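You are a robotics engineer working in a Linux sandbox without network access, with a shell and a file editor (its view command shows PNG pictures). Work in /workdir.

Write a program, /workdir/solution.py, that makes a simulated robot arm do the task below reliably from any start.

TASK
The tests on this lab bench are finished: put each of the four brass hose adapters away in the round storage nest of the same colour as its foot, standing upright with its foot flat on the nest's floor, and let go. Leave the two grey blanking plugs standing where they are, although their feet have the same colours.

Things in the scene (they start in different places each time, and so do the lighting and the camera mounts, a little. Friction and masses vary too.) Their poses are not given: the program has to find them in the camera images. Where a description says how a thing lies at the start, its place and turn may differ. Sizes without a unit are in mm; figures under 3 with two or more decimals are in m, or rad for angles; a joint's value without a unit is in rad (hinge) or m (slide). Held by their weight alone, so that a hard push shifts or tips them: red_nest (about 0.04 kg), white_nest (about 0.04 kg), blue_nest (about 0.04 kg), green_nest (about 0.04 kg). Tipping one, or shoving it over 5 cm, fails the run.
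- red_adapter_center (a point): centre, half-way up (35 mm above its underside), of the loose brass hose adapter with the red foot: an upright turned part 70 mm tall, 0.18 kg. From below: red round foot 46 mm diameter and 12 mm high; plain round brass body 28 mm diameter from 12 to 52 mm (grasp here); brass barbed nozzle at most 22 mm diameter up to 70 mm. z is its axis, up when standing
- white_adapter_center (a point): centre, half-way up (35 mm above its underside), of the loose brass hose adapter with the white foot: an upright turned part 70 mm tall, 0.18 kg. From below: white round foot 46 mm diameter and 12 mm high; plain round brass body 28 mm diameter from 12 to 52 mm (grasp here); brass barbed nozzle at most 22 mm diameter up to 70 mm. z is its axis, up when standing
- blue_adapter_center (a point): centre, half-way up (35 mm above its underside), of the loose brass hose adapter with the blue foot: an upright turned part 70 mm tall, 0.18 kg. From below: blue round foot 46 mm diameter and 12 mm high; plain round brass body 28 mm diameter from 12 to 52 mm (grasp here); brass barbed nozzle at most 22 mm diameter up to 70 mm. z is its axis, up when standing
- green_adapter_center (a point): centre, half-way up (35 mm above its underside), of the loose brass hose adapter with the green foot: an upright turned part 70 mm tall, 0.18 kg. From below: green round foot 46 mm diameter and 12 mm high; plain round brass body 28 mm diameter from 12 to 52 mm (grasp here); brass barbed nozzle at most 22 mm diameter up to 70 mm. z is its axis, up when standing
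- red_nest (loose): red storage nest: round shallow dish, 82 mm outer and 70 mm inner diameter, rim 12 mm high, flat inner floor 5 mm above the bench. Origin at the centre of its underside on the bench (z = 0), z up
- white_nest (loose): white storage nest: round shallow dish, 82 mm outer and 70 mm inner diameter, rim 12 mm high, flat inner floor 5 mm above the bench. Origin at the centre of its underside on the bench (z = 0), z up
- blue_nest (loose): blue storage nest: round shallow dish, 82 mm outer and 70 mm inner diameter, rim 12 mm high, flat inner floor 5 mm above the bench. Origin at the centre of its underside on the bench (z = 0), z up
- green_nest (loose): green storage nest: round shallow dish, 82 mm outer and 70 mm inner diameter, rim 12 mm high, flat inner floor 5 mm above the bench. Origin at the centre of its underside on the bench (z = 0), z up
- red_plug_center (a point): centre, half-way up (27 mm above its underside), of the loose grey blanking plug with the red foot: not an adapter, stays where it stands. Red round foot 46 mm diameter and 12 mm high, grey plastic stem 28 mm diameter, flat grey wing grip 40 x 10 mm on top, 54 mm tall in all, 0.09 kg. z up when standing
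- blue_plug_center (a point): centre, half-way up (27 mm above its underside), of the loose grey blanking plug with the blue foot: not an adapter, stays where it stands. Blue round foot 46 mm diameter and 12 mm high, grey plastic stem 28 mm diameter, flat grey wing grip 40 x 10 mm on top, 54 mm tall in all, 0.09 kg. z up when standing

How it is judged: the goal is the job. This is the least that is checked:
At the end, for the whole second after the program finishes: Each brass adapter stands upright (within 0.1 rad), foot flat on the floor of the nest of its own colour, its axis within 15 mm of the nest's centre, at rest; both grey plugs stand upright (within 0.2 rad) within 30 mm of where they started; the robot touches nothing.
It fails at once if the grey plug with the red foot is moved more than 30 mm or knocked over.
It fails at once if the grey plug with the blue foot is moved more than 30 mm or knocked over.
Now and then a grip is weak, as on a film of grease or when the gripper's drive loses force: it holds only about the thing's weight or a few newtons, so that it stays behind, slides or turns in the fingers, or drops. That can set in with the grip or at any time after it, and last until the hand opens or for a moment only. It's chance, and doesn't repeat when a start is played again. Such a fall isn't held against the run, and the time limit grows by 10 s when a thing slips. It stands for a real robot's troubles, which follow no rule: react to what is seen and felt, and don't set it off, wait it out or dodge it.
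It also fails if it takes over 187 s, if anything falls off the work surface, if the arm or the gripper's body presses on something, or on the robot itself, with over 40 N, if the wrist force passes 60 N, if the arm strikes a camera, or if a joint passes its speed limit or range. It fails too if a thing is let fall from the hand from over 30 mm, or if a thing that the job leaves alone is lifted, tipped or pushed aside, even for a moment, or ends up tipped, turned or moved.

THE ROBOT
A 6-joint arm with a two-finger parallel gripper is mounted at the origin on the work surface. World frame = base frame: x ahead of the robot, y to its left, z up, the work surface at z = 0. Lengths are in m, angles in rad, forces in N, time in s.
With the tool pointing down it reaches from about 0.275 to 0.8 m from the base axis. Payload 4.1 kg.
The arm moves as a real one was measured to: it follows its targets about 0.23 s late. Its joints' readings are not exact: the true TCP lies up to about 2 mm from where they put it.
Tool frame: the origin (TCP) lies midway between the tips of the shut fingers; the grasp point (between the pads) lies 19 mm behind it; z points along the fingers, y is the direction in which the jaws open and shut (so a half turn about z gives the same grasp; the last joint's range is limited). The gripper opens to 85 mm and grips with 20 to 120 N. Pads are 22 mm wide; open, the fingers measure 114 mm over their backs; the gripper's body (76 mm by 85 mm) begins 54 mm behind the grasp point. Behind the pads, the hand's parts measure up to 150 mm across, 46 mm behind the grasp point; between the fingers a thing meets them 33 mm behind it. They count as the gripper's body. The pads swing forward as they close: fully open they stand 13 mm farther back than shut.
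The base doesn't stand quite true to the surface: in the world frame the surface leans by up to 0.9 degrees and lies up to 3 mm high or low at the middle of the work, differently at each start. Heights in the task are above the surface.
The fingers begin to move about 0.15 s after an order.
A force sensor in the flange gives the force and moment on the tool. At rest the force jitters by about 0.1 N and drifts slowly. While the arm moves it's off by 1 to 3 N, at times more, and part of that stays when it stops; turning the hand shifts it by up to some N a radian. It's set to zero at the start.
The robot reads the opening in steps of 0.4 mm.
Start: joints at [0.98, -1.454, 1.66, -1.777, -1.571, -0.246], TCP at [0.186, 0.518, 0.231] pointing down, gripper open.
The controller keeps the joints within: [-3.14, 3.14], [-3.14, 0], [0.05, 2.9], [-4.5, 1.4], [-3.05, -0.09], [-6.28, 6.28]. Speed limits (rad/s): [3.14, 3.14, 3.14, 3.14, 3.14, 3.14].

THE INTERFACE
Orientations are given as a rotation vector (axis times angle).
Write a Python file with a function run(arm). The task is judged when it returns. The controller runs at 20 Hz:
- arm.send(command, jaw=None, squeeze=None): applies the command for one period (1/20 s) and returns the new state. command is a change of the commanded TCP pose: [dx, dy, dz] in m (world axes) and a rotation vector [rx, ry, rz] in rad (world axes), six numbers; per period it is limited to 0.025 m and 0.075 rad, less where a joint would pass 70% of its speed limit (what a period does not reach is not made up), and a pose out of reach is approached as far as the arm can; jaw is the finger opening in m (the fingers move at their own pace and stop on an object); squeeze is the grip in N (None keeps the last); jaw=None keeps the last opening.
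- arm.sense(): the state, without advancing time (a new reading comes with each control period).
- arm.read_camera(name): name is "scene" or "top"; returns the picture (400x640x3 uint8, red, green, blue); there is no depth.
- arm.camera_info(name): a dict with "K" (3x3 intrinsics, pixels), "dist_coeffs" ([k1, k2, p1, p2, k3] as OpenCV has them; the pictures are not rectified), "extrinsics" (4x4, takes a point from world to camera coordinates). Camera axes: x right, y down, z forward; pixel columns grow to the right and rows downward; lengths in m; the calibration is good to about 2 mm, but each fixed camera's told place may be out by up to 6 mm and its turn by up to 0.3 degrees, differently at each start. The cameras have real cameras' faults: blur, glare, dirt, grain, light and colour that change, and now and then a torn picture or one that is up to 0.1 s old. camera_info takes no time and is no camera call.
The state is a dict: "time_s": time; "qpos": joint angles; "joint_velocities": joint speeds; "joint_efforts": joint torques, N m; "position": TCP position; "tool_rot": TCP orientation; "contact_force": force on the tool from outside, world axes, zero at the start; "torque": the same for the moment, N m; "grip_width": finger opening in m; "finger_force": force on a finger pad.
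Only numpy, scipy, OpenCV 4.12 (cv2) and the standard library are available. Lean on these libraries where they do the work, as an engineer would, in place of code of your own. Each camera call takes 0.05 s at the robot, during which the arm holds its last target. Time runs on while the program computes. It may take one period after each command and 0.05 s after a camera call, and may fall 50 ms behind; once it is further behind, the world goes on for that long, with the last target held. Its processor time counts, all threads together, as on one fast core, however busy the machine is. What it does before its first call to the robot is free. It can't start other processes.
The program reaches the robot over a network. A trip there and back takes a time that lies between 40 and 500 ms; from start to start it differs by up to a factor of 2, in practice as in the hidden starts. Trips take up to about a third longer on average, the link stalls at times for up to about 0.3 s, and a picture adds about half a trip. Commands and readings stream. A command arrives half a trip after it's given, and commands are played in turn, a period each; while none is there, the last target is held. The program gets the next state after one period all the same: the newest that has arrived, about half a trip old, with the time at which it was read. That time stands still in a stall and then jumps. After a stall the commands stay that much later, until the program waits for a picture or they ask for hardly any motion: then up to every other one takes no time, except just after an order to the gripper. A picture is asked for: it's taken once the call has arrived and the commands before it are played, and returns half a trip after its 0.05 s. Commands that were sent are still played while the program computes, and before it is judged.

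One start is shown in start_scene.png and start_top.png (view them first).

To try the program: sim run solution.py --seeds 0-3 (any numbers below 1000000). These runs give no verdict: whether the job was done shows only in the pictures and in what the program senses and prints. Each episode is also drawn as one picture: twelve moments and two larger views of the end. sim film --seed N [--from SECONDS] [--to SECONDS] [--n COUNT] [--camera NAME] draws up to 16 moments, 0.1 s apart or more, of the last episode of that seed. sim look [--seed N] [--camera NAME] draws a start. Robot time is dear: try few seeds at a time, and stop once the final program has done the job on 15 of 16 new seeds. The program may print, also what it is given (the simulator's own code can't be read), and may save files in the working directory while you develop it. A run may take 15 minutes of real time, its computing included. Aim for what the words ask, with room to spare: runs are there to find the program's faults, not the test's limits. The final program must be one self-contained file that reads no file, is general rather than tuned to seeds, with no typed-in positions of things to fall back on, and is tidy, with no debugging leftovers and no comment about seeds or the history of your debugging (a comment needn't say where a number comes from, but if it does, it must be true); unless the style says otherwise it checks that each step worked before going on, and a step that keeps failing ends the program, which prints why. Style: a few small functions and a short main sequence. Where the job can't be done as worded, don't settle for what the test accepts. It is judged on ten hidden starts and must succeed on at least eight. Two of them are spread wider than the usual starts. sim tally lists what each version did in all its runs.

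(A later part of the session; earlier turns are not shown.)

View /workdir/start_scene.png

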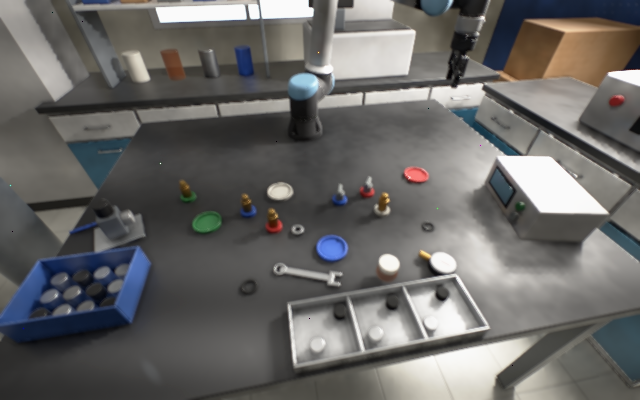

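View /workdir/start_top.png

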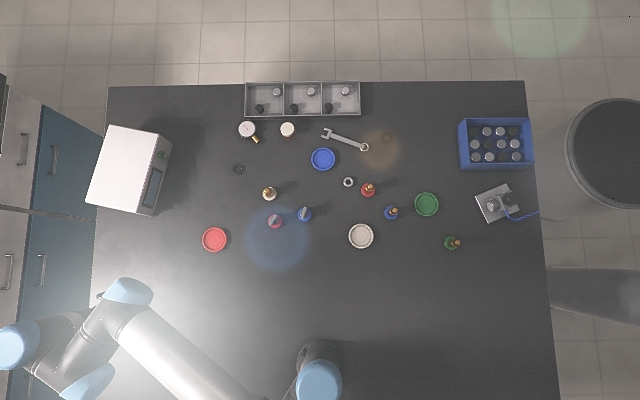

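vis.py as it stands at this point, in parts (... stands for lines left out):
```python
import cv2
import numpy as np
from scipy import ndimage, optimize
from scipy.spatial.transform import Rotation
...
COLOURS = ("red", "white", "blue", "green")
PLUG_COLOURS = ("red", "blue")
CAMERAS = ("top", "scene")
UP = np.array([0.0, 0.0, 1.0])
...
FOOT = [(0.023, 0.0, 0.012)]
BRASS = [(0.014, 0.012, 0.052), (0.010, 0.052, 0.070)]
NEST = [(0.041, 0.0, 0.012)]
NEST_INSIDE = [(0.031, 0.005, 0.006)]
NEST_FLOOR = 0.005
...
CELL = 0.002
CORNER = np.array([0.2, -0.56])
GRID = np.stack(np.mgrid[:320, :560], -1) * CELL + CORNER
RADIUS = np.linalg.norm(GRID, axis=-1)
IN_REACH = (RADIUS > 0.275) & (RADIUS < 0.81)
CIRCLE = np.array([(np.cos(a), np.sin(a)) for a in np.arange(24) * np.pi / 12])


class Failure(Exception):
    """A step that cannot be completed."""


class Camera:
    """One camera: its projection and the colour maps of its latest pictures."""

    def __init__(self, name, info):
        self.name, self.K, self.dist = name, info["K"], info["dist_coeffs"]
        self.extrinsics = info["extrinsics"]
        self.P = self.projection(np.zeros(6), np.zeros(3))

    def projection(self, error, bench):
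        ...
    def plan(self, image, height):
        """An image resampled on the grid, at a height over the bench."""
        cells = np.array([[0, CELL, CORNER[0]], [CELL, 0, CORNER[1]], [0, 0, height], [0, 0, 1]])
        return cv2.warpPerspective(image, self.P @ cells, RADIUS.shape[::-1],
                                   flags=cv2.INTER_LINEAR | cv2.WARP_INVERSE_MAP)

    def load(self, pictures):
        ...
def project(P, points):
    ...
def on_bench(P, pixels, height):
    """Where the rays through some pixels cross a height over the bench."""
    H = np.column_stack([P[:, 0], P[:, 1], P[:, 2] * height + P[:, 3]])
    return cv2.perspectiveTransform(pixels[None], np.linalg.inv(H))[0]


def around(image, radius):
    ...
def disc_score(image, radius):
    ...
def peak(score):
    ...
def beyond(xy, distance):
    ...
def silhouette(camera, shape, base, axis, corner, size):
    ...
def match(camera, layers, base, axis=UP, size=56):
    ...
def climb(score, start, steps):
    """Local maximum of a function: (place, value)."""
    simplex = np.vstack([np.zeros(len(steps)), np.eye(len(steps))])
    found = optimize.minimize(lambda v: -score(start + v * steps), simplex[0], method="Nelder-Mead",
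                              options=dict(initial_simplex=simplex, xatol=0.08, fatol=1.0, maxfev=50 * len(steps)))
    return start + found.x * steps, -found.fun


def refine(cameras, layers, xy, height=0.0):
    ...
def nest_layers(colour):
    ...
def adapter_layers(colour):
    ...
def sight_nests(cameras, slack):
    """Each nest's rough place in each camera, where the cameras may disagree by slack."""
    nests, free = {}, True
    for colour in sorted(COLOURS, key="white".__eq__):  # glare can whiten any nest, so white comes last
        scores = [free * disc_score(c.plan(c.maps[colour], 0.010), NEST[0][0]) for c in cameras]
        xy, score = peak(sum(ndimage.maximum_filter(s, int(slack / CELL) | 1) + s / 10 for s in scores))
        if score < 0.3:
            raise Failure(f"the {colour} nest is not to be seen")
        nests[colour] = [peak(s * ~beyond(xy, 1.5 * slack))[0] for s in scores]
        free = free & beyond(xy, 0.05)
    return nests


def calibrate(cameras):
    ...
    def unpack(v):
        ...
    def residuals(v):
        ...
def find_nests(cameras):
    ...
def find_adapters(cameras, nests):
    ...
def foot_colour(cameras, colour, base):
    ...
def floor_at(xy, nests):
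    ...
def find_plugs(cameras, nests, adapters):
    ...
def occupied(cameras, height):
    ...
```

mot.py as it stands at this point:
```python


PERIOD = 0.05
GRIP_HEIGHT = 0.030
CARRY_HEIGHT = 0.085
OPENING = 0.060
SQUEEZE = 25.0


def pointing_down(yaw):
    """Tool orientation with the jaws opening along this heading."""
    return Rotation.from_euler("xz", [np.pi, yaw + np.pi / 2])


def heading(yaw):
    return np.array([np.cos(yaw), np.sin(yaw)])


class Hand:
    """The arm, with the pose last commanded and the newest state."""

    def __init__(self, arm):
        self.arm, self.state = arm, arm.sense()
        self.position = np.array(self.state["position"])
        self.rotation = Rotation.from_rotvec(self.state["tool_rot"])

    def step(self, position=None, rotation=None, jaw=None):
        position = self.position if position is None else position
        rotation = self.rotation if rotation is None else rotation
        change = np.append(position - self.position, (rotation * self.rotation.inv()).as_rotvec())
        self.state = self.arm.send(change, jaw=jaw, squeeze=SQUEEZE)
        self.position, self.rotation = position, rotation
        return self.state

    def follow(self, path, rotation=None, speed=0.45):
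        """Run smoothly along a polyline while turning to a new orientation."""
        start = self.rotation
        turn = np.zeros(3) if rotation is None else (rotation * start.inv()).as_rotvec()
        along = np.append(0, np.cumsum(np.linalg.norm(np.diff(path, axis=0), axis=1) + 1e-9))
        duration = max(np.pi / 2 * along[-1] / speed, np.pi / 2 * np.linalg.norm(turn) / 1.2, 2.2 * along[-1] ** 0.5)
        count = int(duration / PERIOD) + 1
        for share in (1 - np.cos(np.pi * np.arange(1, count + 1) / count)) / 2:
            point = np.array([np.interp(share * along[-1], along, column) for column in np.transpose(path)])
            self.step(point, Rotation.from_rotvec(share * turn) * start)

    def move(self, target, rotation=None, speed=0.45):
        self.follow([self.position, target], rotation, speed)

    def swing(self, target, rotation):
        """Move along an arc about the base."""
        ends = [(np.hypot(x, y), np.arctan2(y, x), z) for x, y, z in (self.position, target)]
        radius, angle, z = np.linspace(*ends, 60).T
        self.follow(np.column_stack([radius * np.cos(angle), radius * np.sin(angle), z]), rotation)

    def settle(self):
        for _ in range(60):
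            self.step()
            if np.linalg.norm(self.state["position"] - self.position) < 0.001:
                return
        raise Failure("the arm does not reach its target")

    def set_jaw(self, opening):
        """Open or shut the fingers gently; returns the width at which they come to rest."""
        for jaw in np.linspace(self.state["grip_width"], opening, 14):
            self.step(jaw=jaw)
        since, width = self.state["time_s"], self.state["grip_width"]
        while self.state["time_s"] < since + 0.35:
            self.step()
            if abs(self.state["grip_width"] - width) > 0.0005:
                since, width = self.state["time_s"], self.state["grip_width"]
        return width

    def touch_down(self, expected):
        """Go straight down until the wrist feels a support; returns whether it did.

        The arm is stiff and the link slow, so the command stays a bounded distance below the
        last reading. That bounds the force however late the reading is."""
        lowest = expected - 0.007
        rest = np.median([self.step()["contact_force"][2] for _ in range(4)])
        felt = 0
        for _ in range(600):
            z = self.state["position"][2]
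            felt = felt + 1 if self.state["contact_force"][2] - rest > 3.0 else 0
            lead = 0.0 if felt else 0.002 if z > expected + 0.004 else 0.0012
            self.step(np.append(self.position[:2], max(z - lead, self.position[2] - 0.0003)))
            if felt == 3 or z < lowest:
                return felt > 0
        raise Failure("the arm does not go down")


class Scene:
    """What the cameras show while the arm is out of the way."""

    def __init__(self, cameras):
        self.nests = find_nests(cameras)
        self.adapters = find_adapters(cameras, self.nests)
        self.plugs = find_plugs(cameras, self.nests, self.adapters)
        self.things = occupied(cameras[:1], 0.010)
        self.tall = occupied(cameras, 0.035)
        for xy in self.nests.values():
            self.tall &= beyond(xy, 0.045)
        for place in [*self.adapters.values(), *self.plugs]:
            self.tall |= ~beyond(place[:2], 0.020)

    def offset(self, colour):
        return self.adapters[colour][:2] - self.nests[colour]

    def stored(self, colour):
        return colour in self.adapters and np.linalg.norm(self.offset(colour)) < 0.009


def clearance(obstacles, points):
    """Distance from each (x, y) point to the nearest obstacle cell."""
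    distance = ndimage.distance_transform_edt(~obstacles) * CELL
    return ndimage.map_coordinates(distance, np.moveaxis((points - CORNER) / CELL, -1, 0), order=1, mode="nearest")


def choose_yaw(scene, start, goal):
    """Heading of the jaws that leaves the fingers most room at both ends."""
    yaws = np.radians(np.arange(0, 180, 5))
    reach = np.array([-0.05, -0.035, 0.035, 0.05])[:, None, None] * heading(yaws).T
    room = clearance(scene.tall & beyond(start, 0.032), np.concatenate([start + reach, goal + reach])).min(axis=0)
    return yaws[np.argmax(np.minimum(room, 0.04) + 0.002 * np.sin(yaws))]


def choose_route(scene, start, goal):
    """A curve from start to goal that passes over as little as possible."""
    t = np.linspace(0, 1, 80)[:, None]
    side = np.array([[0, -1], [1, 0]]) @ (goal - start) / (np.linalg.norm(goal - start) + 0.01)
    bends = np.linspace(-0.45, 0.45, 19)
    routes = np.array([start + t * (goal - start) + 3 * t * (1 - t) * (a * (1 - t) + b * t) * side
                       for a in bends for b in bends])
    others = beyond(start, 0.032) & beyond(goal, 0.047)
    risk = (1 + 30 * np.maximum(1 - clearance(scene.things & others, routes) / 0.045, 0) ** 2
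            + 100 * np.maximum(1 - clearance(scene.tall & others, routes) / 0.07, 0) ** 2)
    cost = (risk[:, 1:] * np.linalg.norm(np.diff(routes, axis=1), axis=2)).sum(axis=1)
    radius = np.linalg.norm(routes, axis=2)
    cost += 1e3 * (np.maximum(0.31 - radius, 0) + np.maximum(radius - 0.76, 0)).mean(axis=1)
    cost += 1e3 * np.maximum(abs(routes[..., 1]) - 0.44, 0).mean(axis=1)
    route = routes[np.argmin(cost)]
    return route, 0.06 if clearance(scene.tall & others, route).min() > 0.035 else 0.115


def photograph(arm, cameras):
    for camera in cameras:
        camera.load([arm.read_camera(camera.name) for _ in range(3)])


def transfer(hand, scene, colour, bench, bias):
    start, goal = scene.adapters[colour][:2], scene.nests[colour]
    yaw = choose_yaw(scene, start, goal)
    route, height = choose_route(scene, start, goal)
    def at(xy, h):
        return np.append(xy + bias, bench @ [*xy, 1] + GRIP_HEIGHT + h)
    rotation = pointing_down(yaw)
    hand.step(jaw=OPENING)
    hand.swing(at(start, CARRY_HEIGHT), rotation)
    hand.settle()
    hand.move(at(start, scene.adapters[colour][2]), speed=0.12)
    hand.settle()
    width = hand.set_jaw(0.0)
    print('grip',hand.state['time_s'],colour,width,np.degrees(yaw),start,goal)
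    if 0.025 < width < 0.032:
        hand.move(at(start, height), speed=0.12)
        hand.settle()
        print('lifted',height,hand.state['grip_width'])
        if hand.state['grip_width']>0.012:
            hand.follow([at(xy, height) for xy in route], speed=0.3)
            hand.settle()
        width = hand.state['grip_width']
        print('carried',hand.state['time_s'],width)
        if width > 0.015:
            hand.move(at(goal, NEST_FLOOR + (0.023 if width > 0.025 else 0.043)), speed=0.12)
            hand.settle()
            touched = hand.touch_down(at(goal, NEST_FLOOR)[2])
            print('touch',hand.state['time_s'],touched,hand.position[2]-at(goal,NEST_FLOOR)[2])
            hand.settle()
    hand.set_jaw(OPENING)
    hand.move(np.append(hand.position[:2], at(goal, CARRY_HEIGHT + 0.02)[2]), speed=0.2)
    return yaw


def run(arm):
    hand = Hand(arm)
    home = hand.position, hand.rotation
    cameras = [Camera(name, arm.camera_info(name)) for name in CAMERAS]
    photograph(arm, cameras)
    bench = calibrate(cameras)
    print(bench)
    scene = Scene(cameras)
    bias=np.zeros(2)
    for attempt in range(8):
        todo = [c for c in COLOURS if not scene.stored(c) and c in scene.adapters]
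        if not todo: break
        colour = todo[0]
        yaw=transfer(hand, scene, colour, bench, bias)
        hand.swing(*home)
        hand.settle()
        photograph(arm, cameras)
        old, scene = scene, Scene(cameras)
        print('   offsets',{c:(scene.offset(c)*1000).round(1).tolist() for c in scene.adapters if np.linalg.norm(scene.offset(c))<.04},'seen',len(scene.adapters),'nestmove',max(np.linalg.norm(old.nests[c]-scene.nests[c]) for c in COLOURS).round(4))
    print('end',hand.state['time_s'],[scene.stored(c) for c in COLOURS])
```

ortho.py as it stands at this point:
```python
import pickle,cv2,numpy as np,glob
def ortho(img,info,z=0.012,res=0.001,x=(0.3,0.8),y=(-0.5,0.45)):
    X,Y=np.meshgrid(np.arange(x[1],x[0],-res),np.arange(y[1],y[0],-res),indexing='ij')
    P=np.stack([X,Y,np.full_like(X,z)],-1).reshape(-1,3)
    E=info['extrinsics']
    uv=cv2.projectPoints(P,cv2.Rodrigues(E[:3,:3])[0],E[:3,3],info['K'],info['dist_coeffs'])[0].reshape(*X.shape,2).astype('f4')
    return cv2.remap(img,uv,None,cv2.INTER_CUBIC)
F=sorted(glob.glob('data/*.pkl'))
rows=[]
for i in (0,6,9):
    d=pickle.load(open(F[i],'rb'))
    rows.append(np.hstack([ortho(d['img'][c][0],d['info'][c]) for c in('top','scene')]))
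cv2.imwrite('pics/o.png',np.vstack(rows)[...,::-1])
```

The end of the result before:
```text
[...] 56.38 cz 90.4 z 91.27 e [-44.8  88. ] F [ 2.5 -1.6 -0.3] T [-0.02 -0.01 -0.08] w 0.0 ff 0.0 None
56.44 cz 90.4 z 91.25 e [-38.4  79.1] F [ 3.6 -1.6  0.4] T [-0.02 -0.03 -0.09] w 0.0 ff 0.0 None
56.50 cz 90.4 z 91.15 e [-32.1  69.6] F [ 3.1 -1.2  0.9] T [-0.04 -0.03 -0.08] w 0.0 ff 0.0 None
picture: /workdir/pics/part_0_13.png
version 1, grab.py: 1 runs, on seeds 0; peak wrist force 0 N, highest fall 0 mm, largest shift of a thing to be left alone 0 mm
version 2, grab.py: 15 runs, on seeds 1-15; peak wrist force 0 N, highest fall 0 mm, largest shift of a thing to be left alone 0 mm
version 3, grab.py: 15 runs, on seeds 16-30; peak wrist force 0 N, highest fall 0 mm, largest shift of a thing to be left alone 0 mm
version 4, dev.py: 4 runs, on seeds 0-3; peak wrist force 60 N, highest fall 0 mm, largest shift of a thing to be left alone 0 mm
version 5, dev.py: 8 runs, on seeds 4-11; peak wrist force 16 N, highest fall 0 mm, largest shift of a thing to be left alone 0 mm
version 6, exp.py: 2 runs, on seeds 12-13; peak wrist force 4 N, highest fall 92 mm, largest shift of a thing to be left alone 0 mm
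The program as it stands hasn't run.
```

```bash
cd /workdir; cat > solution.py <<'E'
"""Put each brass hose adapter away in the nest of its own colour.

Places are (x, y, height over the bench). A hand pose adds the heading of the jaws' axis (yaw)
and the hand's tilt about that axis.
"""
from collections import Counter, namedtuple

import cv2
import numpy as np
from scipy import ndimage, optimize
from scipy.spatial.transform import Rotation

cv2.setNumThreads(1)

COLOURS = ("red", "white", "blue", "green")
PLUG_COLOURS = ("red", "blue")
MAX_TRIES = 6
UP = np.array([0.0, 0.0, 1.0])

# Shapes are stacks of cylinders: (radius, from, to) along the axis.
FOOT = [(0.023, 0.0, 0.012)]
BRASS = [(0.014, 0.012, 0.052), (0.010, 0.052, 0.070)]
NEST = [(0.041, 0.0, 0.012)]
NEST_INSIDE = [(0.031, 0.005, 0.006)]
NEST_FLOOR = 0.005
MIDDLE = 0.035              # from an adapter's underside to its centre
LYING_HEIGHT = 0.018        # of the centre of a fallen adapter
LYING_DIP = np.radians(12)  # its axis slopes down towards the nozzle

# The searched part of the bench, as a grid of (x, y) cells.
CELL = 0.002
CORNER = np.array([0.2, -0.56])
GRID = np.stack(np.mgrid[:320, :560], -1) * CELL + CORNER
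RADIUS = np.linalg.norm(GRID, axis=-1)
IN_REACH = (RADIUS > 0.275) & (RADIUS < 0.81)
CIRCLE = np.array([(np.cos(a), np.sin(a)) for a in np.arange(24) * np.pi / 12])

PERIOD = 0.05
OPENING = 0.060
SQUEEZE = 25.0
GRIP_HEIGHT = 0.030         # of the TCP over a standing adapter's underside
LOW_CARRY, HIGH_CARRY, TRAVEL = 0.087, 0.140, 0.115
LEAN = np.radians(50)       # of the hand when it takes a fallen adapter to stand it up
LOW_TOP, TALL_TOP = 0.012, 0.076
WRIST = 0.273               # from the TCP back to the wrist's centre
# Spheres around the opened hand: (along the jaws' axis, behind the TCP, radius).
HAND = np.array([(side * y, back, radius) for side in (-1, 1) for y, back, radius in
                 [(0.037, 0.012, 0.012), (0.041, 0.035, 0.015), (0.051, 0.068, 0.023),
                  (0.010, 0.105, 0.040), (0.0, 0.150, 0.045), (0.0, 0.210, 0.050)]])

# floor: height of what it stands on. nozzle: heading of a fallen adapter, None if it stands.
Adapter = namedtuple("Adapter", "xy floor nozzle")


class Failure(Exception):
    """A step that cannot be completed."""


def heading(angle):
    return np.stack([np.cos(angle), np.sin(angle)], -1)


def bearing(place):
    return np.arctan2(place[..., 1], place[..., 0])


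def near(xy, distance):
    """Mask of the grid cells around a place."""
    return np.hypot(GRID[:, :1, 0] - xy[0], GRID[:1, :, 1] - xy[1]) < distance


# ---------------------------------------------------------------- seeing

class Camera:
    """One camera: its projection and the colour maps of its latest pictures."""

    def __init__(self, arm, name):
        info = arm.camera_info(name)
        self.arm, self.name = arm, name
        self.K, self.dist, self.extrinsics = info["K"], info["dist_coeffs"], info["extrinsics"]
        self.P = self.projection(np.zeros(6), np.zeros(3))
        self.maps = {}

    def projection(self, error, bench):
        """Matrix from places to pixels, for a given mount error and bench plane."""
        pose = Rotation.from_rotvec(error[3:]).as_matrix() @ self.extrinsics[:3]
        pose[:, 3] += error[:3]
        lean = np.eye(4)
        lean[2, [0, 1, 3]] = bench
        return self.K @ pose @ lean

    def plan(self, image, height):
        """An image resampled on the grid, at a height over the bench."""
        cells = np.array([[0, CELL, CORNER[0]], [CELL, 0, CORNER[1]], [0, 0, height], [0, 0, 1]])
        return cv2.warpPerspective(image, self.P @ cells, RADIUS.shape[::-1],
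                                   flags=cv2.INTER_LINEAR | cv2.WARP_INVERSE_MAP)

    def photograph(self):
        """Take new pictures and map how much each colour stands out from the grey bench."""
        image = np.median([self.arm.read_camera(self.name) for _ in range(3)], axis=0)
        image = cv2.undistort(image.astype(np.uint8), self.K, self.dist)
        grey = np.median(self.plan(image, 0.0)[IN_REACH], axis=0)
        gain = (grey.min() / grey).astype(np.float32)
        image = np.minimum(image * gain, 255 * gain.min())
        excess = cv2.GaussianBlur(image, (0, 0), 0.6) - cv2.medianBlur(image.astype(np.uint8), 61)
        contrast = np.percentile(self.plan(np.ptp(excess, axis=2), 0.0)[IN_REACH], 98)
        r, g, b = cv2.split(excess / np.float32(contrast))
        maps = {"red": r - g - abs(g - b), "green": g - np.maximum(r, b), "blue": b - np.maximum(r, g),
                "white": np.minimum(np.minimum(r, g), b), "brass": g - b - 2 * np.maximum(g - r, 0)}
        self.maps = {name: np.maximum(m, 0) for name, m in maps.items()}

    def window(self, colour, corner, size):
        return cv2.getRectSubPix(self.maps[colour], (size, size), tuple(corner + (size - 1) / 2))

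    def silhouette(self, shape, base, axis, corner, size):
        """Soft mask of a shape in a square window of the picture."""
        side = np.cross(axis, [1.0, 0.0, 0.0] if abs(axis[2]) > 0.7 else UP)
        ring = CIRCLE @ np.array([side, np.cross(axis, side)]) / np.linalg.norm(side)
        mask = np.zeros((4 * size, 4 * size), np.uint8)
        for radius, low, high in shape:
            points = base + np.vstack([radius * ring + low * axis, radius * ring + high * axis])
            fine = (project(self.P, points) - corner + 0.5) * 4 - 0.5
            cv2.fillConvexPoly(mask, cv2.convexHull(np.rint(fine * 16).astype(np.int32)), 255, cv2.LINE_AA, 4)
        mask = cv2.resize(mask, (size, size), interpolation=cv2.INTER_AREA)
        return cv2.GaussianBlur(mask.astype(np.float32) / 255, (0, 0), 0.9)


def project(P, points):
    pixels = points @ P[:, :3].T + P[:, 3]
    return pixels[..., :2] / pixels[..., 2:]


def back_project(P, pixels, height):
    """Where the rays through some pixels cross a height over the bench."""
    H = np.column_stack([P[:, 0], P[:, 1], P[:, 2] * height + P[:, 3]])
    return cv2.perspectiveTransform(pixels[None], np.linalg.inv(H))[0]


def peak(score):
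    cell = np.unravel_index(np.argmax(score * IN_REACH), score.shape)
    return GRID[cell], score[cell]


def disc_score(camera, colour, radius):
    """How well a flat disc of this colour and radius fits at every cell."""
    image = camera.plan(camera.maps[colour], 0.010)
    inner, outer = (np.stack([np.roll(image, shift, (0, 1)) for shift in np.rint(CIRCLE * r / CELL).astype(int)])
                    for r in (radius - 0.005, radius + 0.005))
    return np.sqrt(np.maximum(inner - outer, 0)).mean(axis=0) ** 2


def brass_score(cameras, heights):
    """How clearly both cameras show brass at these heights over every cell."""
    slices = [cv2.blur(c.plan(c.maps["brass"], h), (5, 5)) for c in cameras for h in heights]
    return np.maximum(np.prod(slices, axis=0), 0) ** (1 / len(slices))


def match(cameras, layers, base, axis=UP, size=56):
    """Correlation of the pictures with (colour, shape) layers. Later layers hide earlier ones."""
    scores = []
    for camera in cameras:
        corner = np.rint(project(camera.P, base + 0.025 * axis)) - size // 2
        in_view = 1.0
        for colour, shape in reversed(layers):
            mask = camera.silhouette(shape, base, axis, corner, size)
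            if colour is not None:
                seen = np.sqrt(camera.window(colour, corner, size) + 0.02)
                weight = np.minimum(8 * cv2.GaussianBlur(mask, (0, 0), 2.0), 1) * in_view + 1e-9
                cov = np.cov(mask.ravel(), seen.ravel(), aweights=weight.ravel())
                scores.append(cov[0, 1] / np.sqrt(cov[0, 0] * (cov[1, 1] + 1e-3) + 1e-12))
            in_view = in_view * (1 - mask)
    return np.mean(scores)


def climb(score, start, steps):
    """Local maximum of a function: (argument, value)."""
    simplex = np.vstack([np.zeros(len(steps)), np.eye(len(steps))]) - 0.3
    options = dict(initial_simplex=simplex, xatol=0.08, fatol=1.0, maxfev=50 * len(steps))
    found = optimize.minimize(lambda v: -score(start + v * steps), simplex[0], method="Nelder-Mead", options=options)
    return start + found.x * steps, -found.fun


def fit_upright(cameras, layers, xy, floor=0.0):
    return climb(lambda p: match(cameras, layers, np.append(p, floor)), xy, np.full(2, 0.004))


def fit_nests(cameras, slack):
    """Each nest's (xy, match) in each camera, where the cameras may disagree by slack."""
    fits, free = {}, True
    for colour in sorted(COLOURS, key=lambda c: c == "white"):  # glare can whiten any nest: white comes last
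        scores = [free * disc_score(c, colour, NEST[0][0]) for c in cameras]
        xy, score = peak(sum(ndimage.maximum_filter(s, int(slack / CELL) | 1) + s / 10 for s in scores))
        if score < 0.2:
            raise Failure(f"the {colour} nest is not to be seen")
        fits[colour] = [fit_upright([c], [(colour, NEST), (None, NEST_INSIDE)], peak(s * near(xy, 1.5 * slack))[0])
                        for c, s in zip(cameras, scores)]
        free = free & ~near(xy, 0.05)
    return fits


def calibrate(cameras):
    """Correct both mounts, within their tolerances, until they agree on the nests. Returns the bench plane."""
    fits = list(fit_nests(cameras, 0.03).values())
    height = 0.008
    pixels = [project(c.P, np.array([[*fit[i][0], height] for fit in fits])) for i, c in enumerate(cameras)]
    noise = np.array([[0.001 + 0.05 * max(0.0, 0.9 - min(a[1], b[1]))] for a, b in fits])
    spread = np.array(([0.003] * 3 + [np.radians(0.15)] * 3) * 2 + [np.radians(0.45)] * 2 + [0.002])
    middle = np.mean([fit[0][0] for fit in fits], axis=0)

    def unpack(v):
        v = v * spread
        bench = np.append(v[12:14], v[14] - v[12:14] @ middle)
        return [c.projection(e, bench) for c, e in zip(cameras, v[:12].reshape(2, 6))], bench

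    def residuals(v):
        first, second = (back_project(P, p, height) for P, p in zip(unpack(v)[0], pixels))
        gap = ((first - second) / noise).ravel()
        return np.concatenate([v, gap / (1 + (gap / 2) ** 2) ** 0.25])

    projections, bench = unpack(optimize.least_squares(residuals, np.zeros(15), ftol=1e-4, max_nfev=30).x)
    for camera, P in zip(cameras, projections):
        camera.P = P
    return bench


def find_nests(cameras):
    return {colour: np.average([top[0], scene[0]], axis=0,
                               weights=[2 / (1.02 - top[1]) ** 2, 1 / (1.02 - scene[1]) ** 2])
            for colour, (top, scene) in fit_nests(cameras, 0.01).items()}


def foot_strength(cameras, colour, base):
    """Strength of a colour on the part of a standing adapter's foot that the brass leaves in view."""
    total = 0.0
    for camera in cameras:
        corner = np.rint(project(camera.P, base)) - 16
        foot, brass = (camera.silhouette(shape, base, UP, corner, 32) for shape in (FOOT, BRASS))
        total += np.average(camera.window(colour, corner, 32), weights=(foot * (1 - brass)) ** 3)
    return total * (0.4 if colour == "white" else 1.0)


def find_standing(cameras, nests):
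    """The standing adapters, by the colour of their feet."""
    columns, bases = brass_score(cameras, (0.040, 0.050, 0.062)), []
    for _ in COLOURS:
        xy, score = peak(columns)
        columns = columns * ~near(xy, 0.04)
        gap = min(np.linalg.norm(xy - nest) for nest in nests.values())
        floor = NEST_FLOOR if gap < 0.012 else 0.008 if gap < 0.060 else 0.0
        if score > 0.35:
            # Seen from the side, a nest's colour bleeds into the brass, so there only the top camera counts.
            xy, _ = fit_upright(cameras[:1] if floor else cameras, [("brass", BRASS)], xy, floor)
            bases.append(np.append(xy, floor))
    feet = np.array([[foot_strength(cameras, colour, base) for base in bases] for colour in COLOURS])
    adapters = {}
    for i, j in zip(*optimize.linear_sum_assignment(feet, maximize=True)):
        xy, floor = bases[j][:2], bases[j][2]
        if not floor:
            xy, _ = fit_upright(cameras, [(COLOURS[i], FOOT), ("brass", BRASS)], xy)
        if feet[i, j] > 0.15:
            adapters[COLOURS[i]] = Adapter(xy, floor, None)
    return adapters


def find_fallen(cameras, colour, others):
    """The adapter of this colour lying on its side, or None."""
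    def score(views, pose):
        axis = np.append(heading(pose[2]) * np.cos(LYING_DIP), -np.sin(LYING_DIP))
        base = np.append(pose[:2], LYING_HEIGHT) - MIDDLE * axis
        return match(views, [(colour, FOOT), ("brass", BRASS)], base, axis)

    brass = brass_score(cameras, [LYING_HEIGHT])
    foot = cv2.blur(cameras[0].plan(cameras[0].maps[colour], LYING_HEIGHT), (5, 5))
    likely = brass * np.sqrt(np.minimum(ndimage.maximum_filter(foot, 45), 0.4).clip(0))
    for other in others:
        likely = likely * ~near(other.xy, 0.025)
    fits = []
    for _ in range(3):
        xy, _ = peak(likely)
        likely = likely * ~near(xy, 0.04)
        guesses = [np.append(xy - 0.01 * heading(a), a) for a in np.arange(16) * np.pi / 8]
        guess = max(guesses, key=lambda pose: score(cameras[:1], pose))
        pose, quality = climb(lambda p: score(cameras[:1], p), guess, np.array([0.006, 0.006, 0.25]))
        fits.append(((2 * quality + score(cameras[1:], pose)) / 3, pose))
    quality, pose = max(fits, key=lambda fit: fit[0])
    return Adapter(pose[:2], 0.0, pose[2]) if quality > 0.55 else None


class Scene:
    """Where everything is, from the cameras' latest pictures."""

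    def __init__(self, cameras):
        self.nests = find_nests(cameras)
        self.adapters = find_standing(cameras, self.nests)
        for colour in COLOURS:
            if colour not in self.adapters and (fallen := find_fallen(cameras, colour, self.adapters.values())):
                self.adapters[colour] = fallen
        rest = ~np.any([near(xy, 0.046) for xy in self.nests.values()]
                       + [near(a.xy, 0.036 if a.nozzle is None else 0.05) for a in self.adapters.values()], axis=0)
        self.plugs = [peak(rest * np.prod([disc_score(c, colour, FOOT[0][0]) + 0.01 for c in cameras], axis=0))[0]
                      for colour in PLUG_COLOURS]
        anything = [sum(c.maps.values()) for c in cameras]
        self.low_clutter = rest & (cameras[0].plan(anything[0], 0.010) > 0.4)
        self.tall_clutter = rest & np.all([c.plan(m, 0.035) > 0.4 for c, m in zip(cameras, anything)], axis=0)

    def obstacles(self, colour, goal=None):
        """Maps of the distance to any thing and to any tall thing, but for this adapter and the goal nest."""
        others = [a for c, a in self.adapters.items() if c != colour]
        tall = np.any([self.tall_clutter] + [near(xy, 0.020) for xy in self.plugs]
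                      + [near(a.xy, 0.018 if a.nozzle is None else 0.040) for a in others], axis=0)
        low = np.any([self.low_clutter, tall] + [near(a.xy, FOOT[0][0]) for a in others]
                     + [near(xy, NEST[0][0]) for c, xy in self.nests.items() if c != goal], axis=0)
        return [ndimage.distance_transform_edt(~mask) * CELL for mask in (low, tall)]

    def is_stored(self, colour, seated):
        """Whether an adapter stands in its nest. Unless it was felt on the floor, it must be well centred."""
        adapter = self.adapters.get(colour)
        return (adapter is not None and adapter.nozzle is None
                and np.linalg.norm(adapter.xy - self.nests[colour]) < (0.011 if seated else 0.005))


# ---------------------------------------------------------------- planning

def orientation(poses):
    yaw, tilt = poses[..., 3], poses[..., 4]
    return Rotation.from_euler("ZXY", np.stack([yaw + np.pi / 2, np.full_like(yaw, np.pi), tilt], -1))


def poses_at(xy, height, yaw, tilt):
    return np.stack(np.broadcast_arrays(xy[..., 0], xy[..., 1], height, yaw, tilt), -1)


def clearance(distances, points):
    cells = np.moveaxis((points[..., :2] - CORNER) / CELL, -1, 0)
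    return ndimage.map_coordinates(distances, cells, order=1, mode="nearest")


def room(obstacles, poses):
    """Gap between the opened hand and the obstacles, for each pose."""
    axes = orientation(poses).as_matrix()
    centres = poses[:, None, :3] + HAND[:, :1] * axes[:, None, :, 1] - HAND[:, 1:2] * axes[:, None, :, 2]
    return np.min([np.hypot(clearance(distances, centres), np.maximum(centres[..., 2] - top, 0)) - HAND[:, 2]
                   for distances, top in zip(obstacles, (LOW_TOP, TALL_TOP))], axis=(0, 2))


def can_lean(poses):
    """Whether the wrist stays in easy reach, and off the bench, when the hand leans like this."""
    fingers = orientation(poses).apply(UP)[:, :2]
    wrist = poses[:, :2] - WRIST * fingers
    radius = np.linalg.norm(wrist, axis=1)
    return (radius > 0.35) & (radius < 0.75) & ((fingers * wrist).sum(axis=1) < 0.4 * radius)


def plan_storing(scene, colour):
    """Pick and put poses that take a standing adapter to its nest.

    Both have the same yaw, so that a camera's offset across the jaws cancels out."""
    adapter, obstacles = scene.adapters[colour], scene.obstacles(colour)
    yaws = np.radians(np.arange(0, 180, 5))
    picks = poses_at(adapter.xy, adapter.floor + GRIP_HEIGHT, yaws, 0.0)
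    puts = poses_at(scene.nests[colour], NEST_FLOOR + GRIP_HEIGHT, yaws, 0.0)
    gaps = [np.minimum(room(obstacles, poses), 0.03) for poses in (picks, puts)]
    best = np.argmax(np.minimum(*gaps) + 0.2 * sum(gaps) + 0.001 * np.sin(yaws))
    return picks[best], puts[best]


def plan_righting(scene, colour):
    """Pick and put poses that stand a fallen adapter on a free spot.

    Where the hand has no room to lean over it, they only lay it down where there is room."""
    adapter, obstacles = scene.adapters[colour], scene.obstacles(colour)
    spots = GRID[(RADIUS > 0.34) & (RADIUS < 0.70) & (abs(GRID[..., 1]) < 0.35)
                 & np.all(np.indices(RADIUS.shape) % 10 == 0, axis=0)]
    spots, turns = np.repeat(spots, 12, axis=0), np.tile(np.arange(-6, 6) * np.pi / 6, len(spots))
    yaw = adapter.nozzle + np.pi / 2
    yaws = yaw + turns + bearing(spots) - bearing(adapter.xy)

    def leaning(xy, jaws):
        return poses_at(xy + 0.004 * heading(jaws + np.pi / 2), 0.013, jaws, LEAN)

    pick = leaning(adapter.xy, yaw)
    clear = clearance(obstacles[0], adapter.xy) > 0.035 and room(obstacles, pick[None] + [0, 0, 0.008, 0, 0])[0] > 0.004
    if clear and can_lean(pick[None])[0]:
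        puts = needed = poses_at(spots, MIDDLE - 0.003, yaws, LEAN - LYING_DIP - np.pi / 2)
    else:
        pick, puts = poses_at(adapter.xy, 0.006, yaw, 0.0), poses_at(spots, 0.006, yaws, 0.0)
        needed = leaning(spots, yaws)
    gaps = np.minimum(room(obstacles, needed), clearance(obstacles[0], spots) - 0.045)
    merit = np.minimum(gaps, 0.03) - 0.03 * np.linalg.norm(spots - adapter.xy, axis=1) - 0.002 * abs(turns)
    for swing in (-0.15, 0.15):
        merit -= ~can_lean(needed + [0, 0, 0, swing, 0])
    best = np.argmax(merit)
    if gaps[best] < 0.005:
        raise Failure(f"there is no free spot on which to stand the {colour} adapter up")
    return pick, puts[best]


def plan_route(scene, colour, pick, put):
    """Poses along a curve that passes over as little as possible, low if nothing tall is in the way."""
    low, tall = scene.obstacles(colour, goal=colour)
    t = np.linspace(0, 1, 80)[:, None]
    chord = put[:2] - pick[:2]
    side = np.array([-chord[1], chord[0]]) / (np.linalg.norm(chord) + 0.01)
    bends = np.linspace(-0.45, 0.45, 19)
    curves = np.array([pick[:2] + t * chord + 3 * t * (1 - t) * (a * (1 - t) + b * t) * side
                       for a in bends for b in bends])
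    radius = np.linalg.norm(curves, axis=2)
    outside = np.maximum.reduce([0.31 - radius, radius - 0.76, abs(curves[..., 1]) - 0.44]).clip(0)
    risk = (1 + 30 * (1 - clearance(low, curves) / 0.045).clip(0) ** 2
            + 100 * (1 - clearance(tall, curves) / 0.07).clip(0) ** 2 + 3000 * outside)
    route = pick + t * (put - pick)
    route[:, :2] = curves[np.argmin((risk[:, 1:] * np.linalg.norm(np.diff(curves, axis=1), axis=2)).sum(axis=1))]
    standing = scene.adapters[colour].nozzle is None
    route[:, 2] = LOW_CARRY if standing and clearance(tall, route).min() > 0.035 else HIGH_CARRY
    return route


# ---------------------------------------------------------------- moving

class Hand:
    """The arm, with the pose last commanded and the newest state."""

    def __init__(self, arm, bench):
        self.arm, self.bench, self.state = arm, bench, arm.sense()
        self.take_reading_as_target()
        x, y, z = self.position
        self.home = self.pose = np.array([x, y, z - bench @ [x, y, 1], bearing(self.rotation.apply([0, 1, 0])), 0.0])

    def take_reading_as_target(self):
        self.position = np.array(self.state["position"])
        self.rotation = Rotation.from_rotvec(np.array(self.state["tool_rot"]))

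    def step(self, pose=None, jaw=None):
        """Command a pose for one period; returns the new state."""
        self.pose = self.pose if pose is None else pose
        position = self.pose[:3] + UP * (self.bench @ [*self.pose[:2], 1])
        shift = position - self.position
        turn = (orientation(self.pose) * self.rotation.inv()).as_rotvec()
        share = 1 / max(1, np.linalg.norm(shift) / 0.024, np.linalg.norm(turn) / 0.07)
        self.state = self.arm.send(share * np.append(shift, turn), jaw=jaw, squeeze=SQUEEZE)
        self.position = self.position + share * shift
        self.rotation = Rotation.from_rotvec(share * turn) * self.rotation
        return self.state

    def follow(self, path, speed):
        """Run smoothly through a row of poses."""
        steps = np.diff(path, axis=0)
        length = np.linalg.norm(steps[:, :3], axis=1)
        turning = np.maximum(np.hypot(steps[:, 3], steps[:, 4]),
                             abs(steps[:, 3] - np.diff(bearing(path))) + abs(steps[:, 4]))
        times = np.append(0, np.cumsum(np.maximum(length / speed, turning / 1.2) + 1e-9))
        count = int(max(np.pi / 2 * times[-1], 2.2 * length.sum() ** 0.5) / PERIOD) + 1
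        for share in (1 - np.cos(np.pi * np.arange(1, count + 1) / count)) / 2:
            self.step(np.array([np.interp(share * times[-1], times, column) for column in path.T]))

    def settle(self):
        """Wait for the arm to arrive. If it rests elsewhere, untouched, command the remainder."""
        for tick in range(1, 160):
            state = self.step()
            turn = (Rotation.from_rotvec(np.array(state["tool_rot"])) * self.rotation.inv()).magnitude()
            if np.linalg.norm(state["position"] - self.position) < 0.001 and turn < 0.01:
                return
            if tick % 50 == 0 and np.linalg.norm(state["contact_force"]) < 12:
                self.take_reading_as_target()
        raise Failure("the arm does not reach its target")

    def go_to_height(self, height, speed=0.13):
        self.follow(np.array([self.pose, [*self.pose[:2], height, *self.pose[3:]]]), speed)

    def swing_to(self, pose):
        """Move along an arc about the base."""
        path = np.linspace(self.pose, pose, 60)
        radius, angle = np.linspace(*[(np.hypot(*p[:2]), bearing(p)) for p in (self.pose, pose)], 60).T
        path[:, :2] = radius[:, None] * heading(angle)
        self.follow(path, 0.45)
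        self.settle()

    def grip(self):
        """Shut the fingers gently; returns the width at which they come to rest."""
        for jaw in np.linspace(OPENING, 0.0, 14):
            self.step(jaw=jaw)
        since, width = self.state["time_s"], self.state["grip_width"]
        for _ in range(60):
            state = self.step()
            if abs(state["grip_width"] - width) > 0.0005 or width > 0.05:
                since, width = state["time_s"], state["grip_width"]
            elif state["time_s"] > since + 0.25:
                break
        return width

    def release(self):
        for jaw in np.linspace(self.state["grip_width"], OPENING, 8):
            self.step(jaw=jaw)
        for _ in range(60):
            if self.step()["grip_width"] > OPENING - 0.008:
                return
        raise Failure("the fingers do not open")

    def touch_down(self, expected, margin):
        """Feel the way down from margin above the expected height; returns whether a support was met.

        The arm is stiff and the link slow, so the command leads the last reading by a bounded
        distance. That bounds the force however late the reading is."""
        self.go_to_height(expected + margin)
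        self.settle()
        rest = np.median([self.step()["contact_force"][2] for _ in range(3)])
        felt = 0
        for _ in range(600):
            height = self.pose[2] + self.state["position"][2] - self.position[2]
            felt = felt + 1 if self.state["contact_force"][2] - rest > 3.0 else 0
            lead = 0.0 if felt else 0.0025 if height > expected + 0.004 else 0.0015
            self.step(np.array([*self.pose[:2], max(height - lead, self.pose[2] - 0.0004), *self.pose[3:]]))
            if felt == 3 or height < expected - 0.007:
                return felt > 0
        raise Failure("the arm does not go down")


def pick_up(hand, pose, fallen, height):
    """Grip an adapter and lift it; returns whether it is in the hand."""
    hand.step(jaw=OPENING)
    hand.swing_to(np.array([*pose[:2], TRAVEL, *pose[3:]]))
    if fallen:  # the fingertips must end close over the bench, so find it by touch
        hand.touch_down(pose[2] - 0.004, 0.022)
        hand.go_to_height(hand.pose[2] + 0.007)
    else:
        hand.go_to_height(pose[2])
    hand.settle()
    if not 0.024 < hand.grip() < 0.033:
        return False
    hand.go_to_height(height)
    hand.settle()
    return hand.state["grip_width"] > 0.012


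def put_down(hand, route, height):
    """Carry the adapter and set it down; returns whether it met a support at the expected height."""
    hand.follow(route, 0.25)
    hand.settle()
    width = hand.state["grip_width"]
    if width < 0.012:
        return False
    # It may have slid down in the fingers: by the rest of its body, or as far as the nozzle's tip.
    touched = hand.touch_down(height, 0.023 if width > 0.025 else 0.043)
    return touched and abs(hand.pose[2] - height) < 0.004 and hand.state["grip_width"] > 0.025


def transfer(hand, scene, colour):
    """Move one adapter a step towards its nest; returns whether it was felt to be seated there."""
    fallen = scene.adapters[colour].nozzle is not None
    pick, put = (plan_righting if fallen else plan_storing)(scene, colour)
    # Of the equivalent grips, a half turn apart, take the one that keeps the last joint near its start.
    halves = round((hand.home[3] - bearing(hand.home) + bearing(pick) - pick[3]) / np.pi)
    pick, put = (np.array([*p[:3], p[3] + halves * np.pi, p[4] * (-1) ** halves]) for p in (pick, put))
    route = plan_route(scene, colour, pick, put)
    placed = pick_up(hand, pick, fallen, route[0, 2]) and put_down(hand, route, put[2])
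    hand.release()
    hand.go_to_height(max(TRAVEL, hand.pose[2]), speed=0.2)
    outcome = "set down" if placed else "slipped or missed"
    print(f"{hand.state['time_s']:.0f} s: {'fallen ' * fallen}{colour} adapter {outcome}")
    return placed and not fallen


def look(hand, cameras):
    """Take the arm out of the cameras' way and survey the bench."""
    hand.swing_to(hand.home)
    for camera in cameras:
        camera.photograph()
    return Scene(cameras)


def store_all(arm):
    cameras = [Camera(arm, name) for name in ("top", "scene")]
    for camera in cameras:
        camera.photograph()
    hand = Hand(arm, calibrate(cameras))
    scene, seated, tries = Scene(cameras), {}, Counter()
    while todo := [c for c in COLOURS if not scene.is_stored(c, seated.get(c))]:
        colour = min(todo, key=lambda c: (c not in scene.adapters, -tries[c]))
        tries[colour] += 1
        if tries[colour] > MAX_TRIES:
            trouble = "could not be stored" if colour in scene.adapters else "is not to be seen"
            raise Failure(f"the {colour} adapter {trouble} after {MAX_TRIES} tries")
        if colour in scene.adapters:
            seated[colour] = transfer(hand, scene, colour)
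            if seated[colour] and len(todo) > 1:
                scene.adapters[colour] = Adapter(scene.nests[colour], NEST_FLOOR, None)
                continue
        scene = look(hand, cameras)
    offsets = (f"{c} {1000 * np.linalg.norm(scene.adapters[c].xy - scene.nests[c]):.1f}" for c in COLOURS)
    print("All four adapters are seen standing in their nests; mm off centre:", ", ".join(offsets))


def run(arm):
    try:
        store_all(arm)
    except Failure as failure:
        print(f"Stopped: {failure}.")
E
cat > t6.py <<'E'
import solution as S
from solution import *
import pickle,glob,time,sys
class A:
    def __init__(s,L): s.L=L;s.i=0
    def camera_info(s,n): return s.L['info'][n]
    def read_camera(s,n): s.i+=1; assert s.L['pics'][s.i-1][0]==n; return s.L['pics'][s.i-1][2]
ims=[]
oc=S.climb
def cl(f,st,steps):
    r=oc(f,st,steps)
    if len(steps)==3: print('      fit',r[0].round(3),round(r[1],2),round(f.__closure__[1].cell_contents(f.__closure__[0].cell_contents[1:],r[0]),2))
    return r
S.climb=cl
for f in sys.argv[1:]:
    L=pickle.load(open(f,'rb'));a=A(L)
    cams=[Camera(a,n) for n in('top','scene')]
    while a.i+6<=len(L['pics']):
        for c in cams:c.photograph()
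        if a.i==6: calibrate(cams)
        t=time.process_time();sc=Scene(cams);t=time.process_time()-t
        col=brass_score(cams,(.04,.05,.062));o=[]
        for i in range(5):
            xy,s=peak(col);col=col*~near(xy,.04);o.append(round(float(s),2))
        print(f,a.i,o,'%.1fs'%t,{k:'S' if v.nozzle is None else 'L' for k,v in sc.adapters.items()})
        if any(v.nozzle is not None for v in sc.adapters.values()):
            im=cams[0].plan(cv2.undistort(L['pics'][a.i-4][2],cams[0].K,cams[0].dist),0.018)
            px=lambda xy:tuple(np.rint((xy[:2]-CORNER)/CELL).astype(int)[::-1].tolist())
            for k,v in sc.adapters.items():
                if v.nozzle is not None:
                    cv2.arrowedLine(im,px(v.xy-.035*heading(v.nozzle)),px(v.xy+.035*heading(v.nozzle)),(0,255,255))
                    pk,pt=plan_righting(sc,k);print('    ',k,pk.round(2),pt.round(2))
                    cv2.line(im,px(pt),px(pt[:2]-.1*orientation(pt).apply(UP)[:2]),(255,0,255));cv2.circle(im,px(pt),11,(255,0,255))
            for p in sc.plugs: cv2.circle(im,px(p),12,(255,128,0))
            ims.append(im)
if ims:
    ims+=[ims[0]*0]*(-len(ims)%3)
    cv2.imwrite('pics/o.png',np.vstack([np.hstack(ims[i:i+3]) for i in range(0,len(ims),3)])[...,::-1])
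E
OMP_NUM_THREADS=1 python3 t6.py logs/x*
```

View /workdir/pics/o.png

```text
logs/x010408.pkl 6 [0.7, 0.68, 0.65, 0.61, 0.13] 1.2s {'red': 'S', 'white': 'S', 'blue': 'S', 'green': 'S'}
      fit [0.532 0.156 2.166] 0.9 0.71
      fit [0.737 0.222 4.421] 0.39 0.25
      fit [0.502 0.06  4.822] 0.62 0.21
logs/x010408.pkl 12 [0.7, 0.69, 0.6, 0.17, 0.13] 1.5s {'red': 'S', 'white': 'S', 'green': 'S', 'blue': 'L'}
Traceback (most recent call last):
  File "/workdir/t6.py", line 32, in <module>
    pk,pt=plan_righting(sc,k);print('    ',k,pk.round(2),pt.round(2))
          ~~~~~~~~~~~~~^^^^^^
  File "/workdir/solution.py", line 382, in plan_righting
    clear = clearance(obstacles[0], adapter.xy) > 0.035 and room(obstacles, pick[None] + [0, 0, 0.008, 0, 0])[0] > 0.004
            ~~~~~~~~~^^^^^^^^^^^^^^^^^^^^^^^^^^
  File "/workdir/solution.py", line 335, in clearance
    return ndimage.map_coordinates(distances, cells, order=1, mode="nearest")
           ~~~~~~~~~~~~~~~~~~~~~~~^^^^^^^^^^^^^^^^^^^^^^^^^^^^^^^^^^^^^^^^^^^
RuntimeError: input and output rank must be > 0
```

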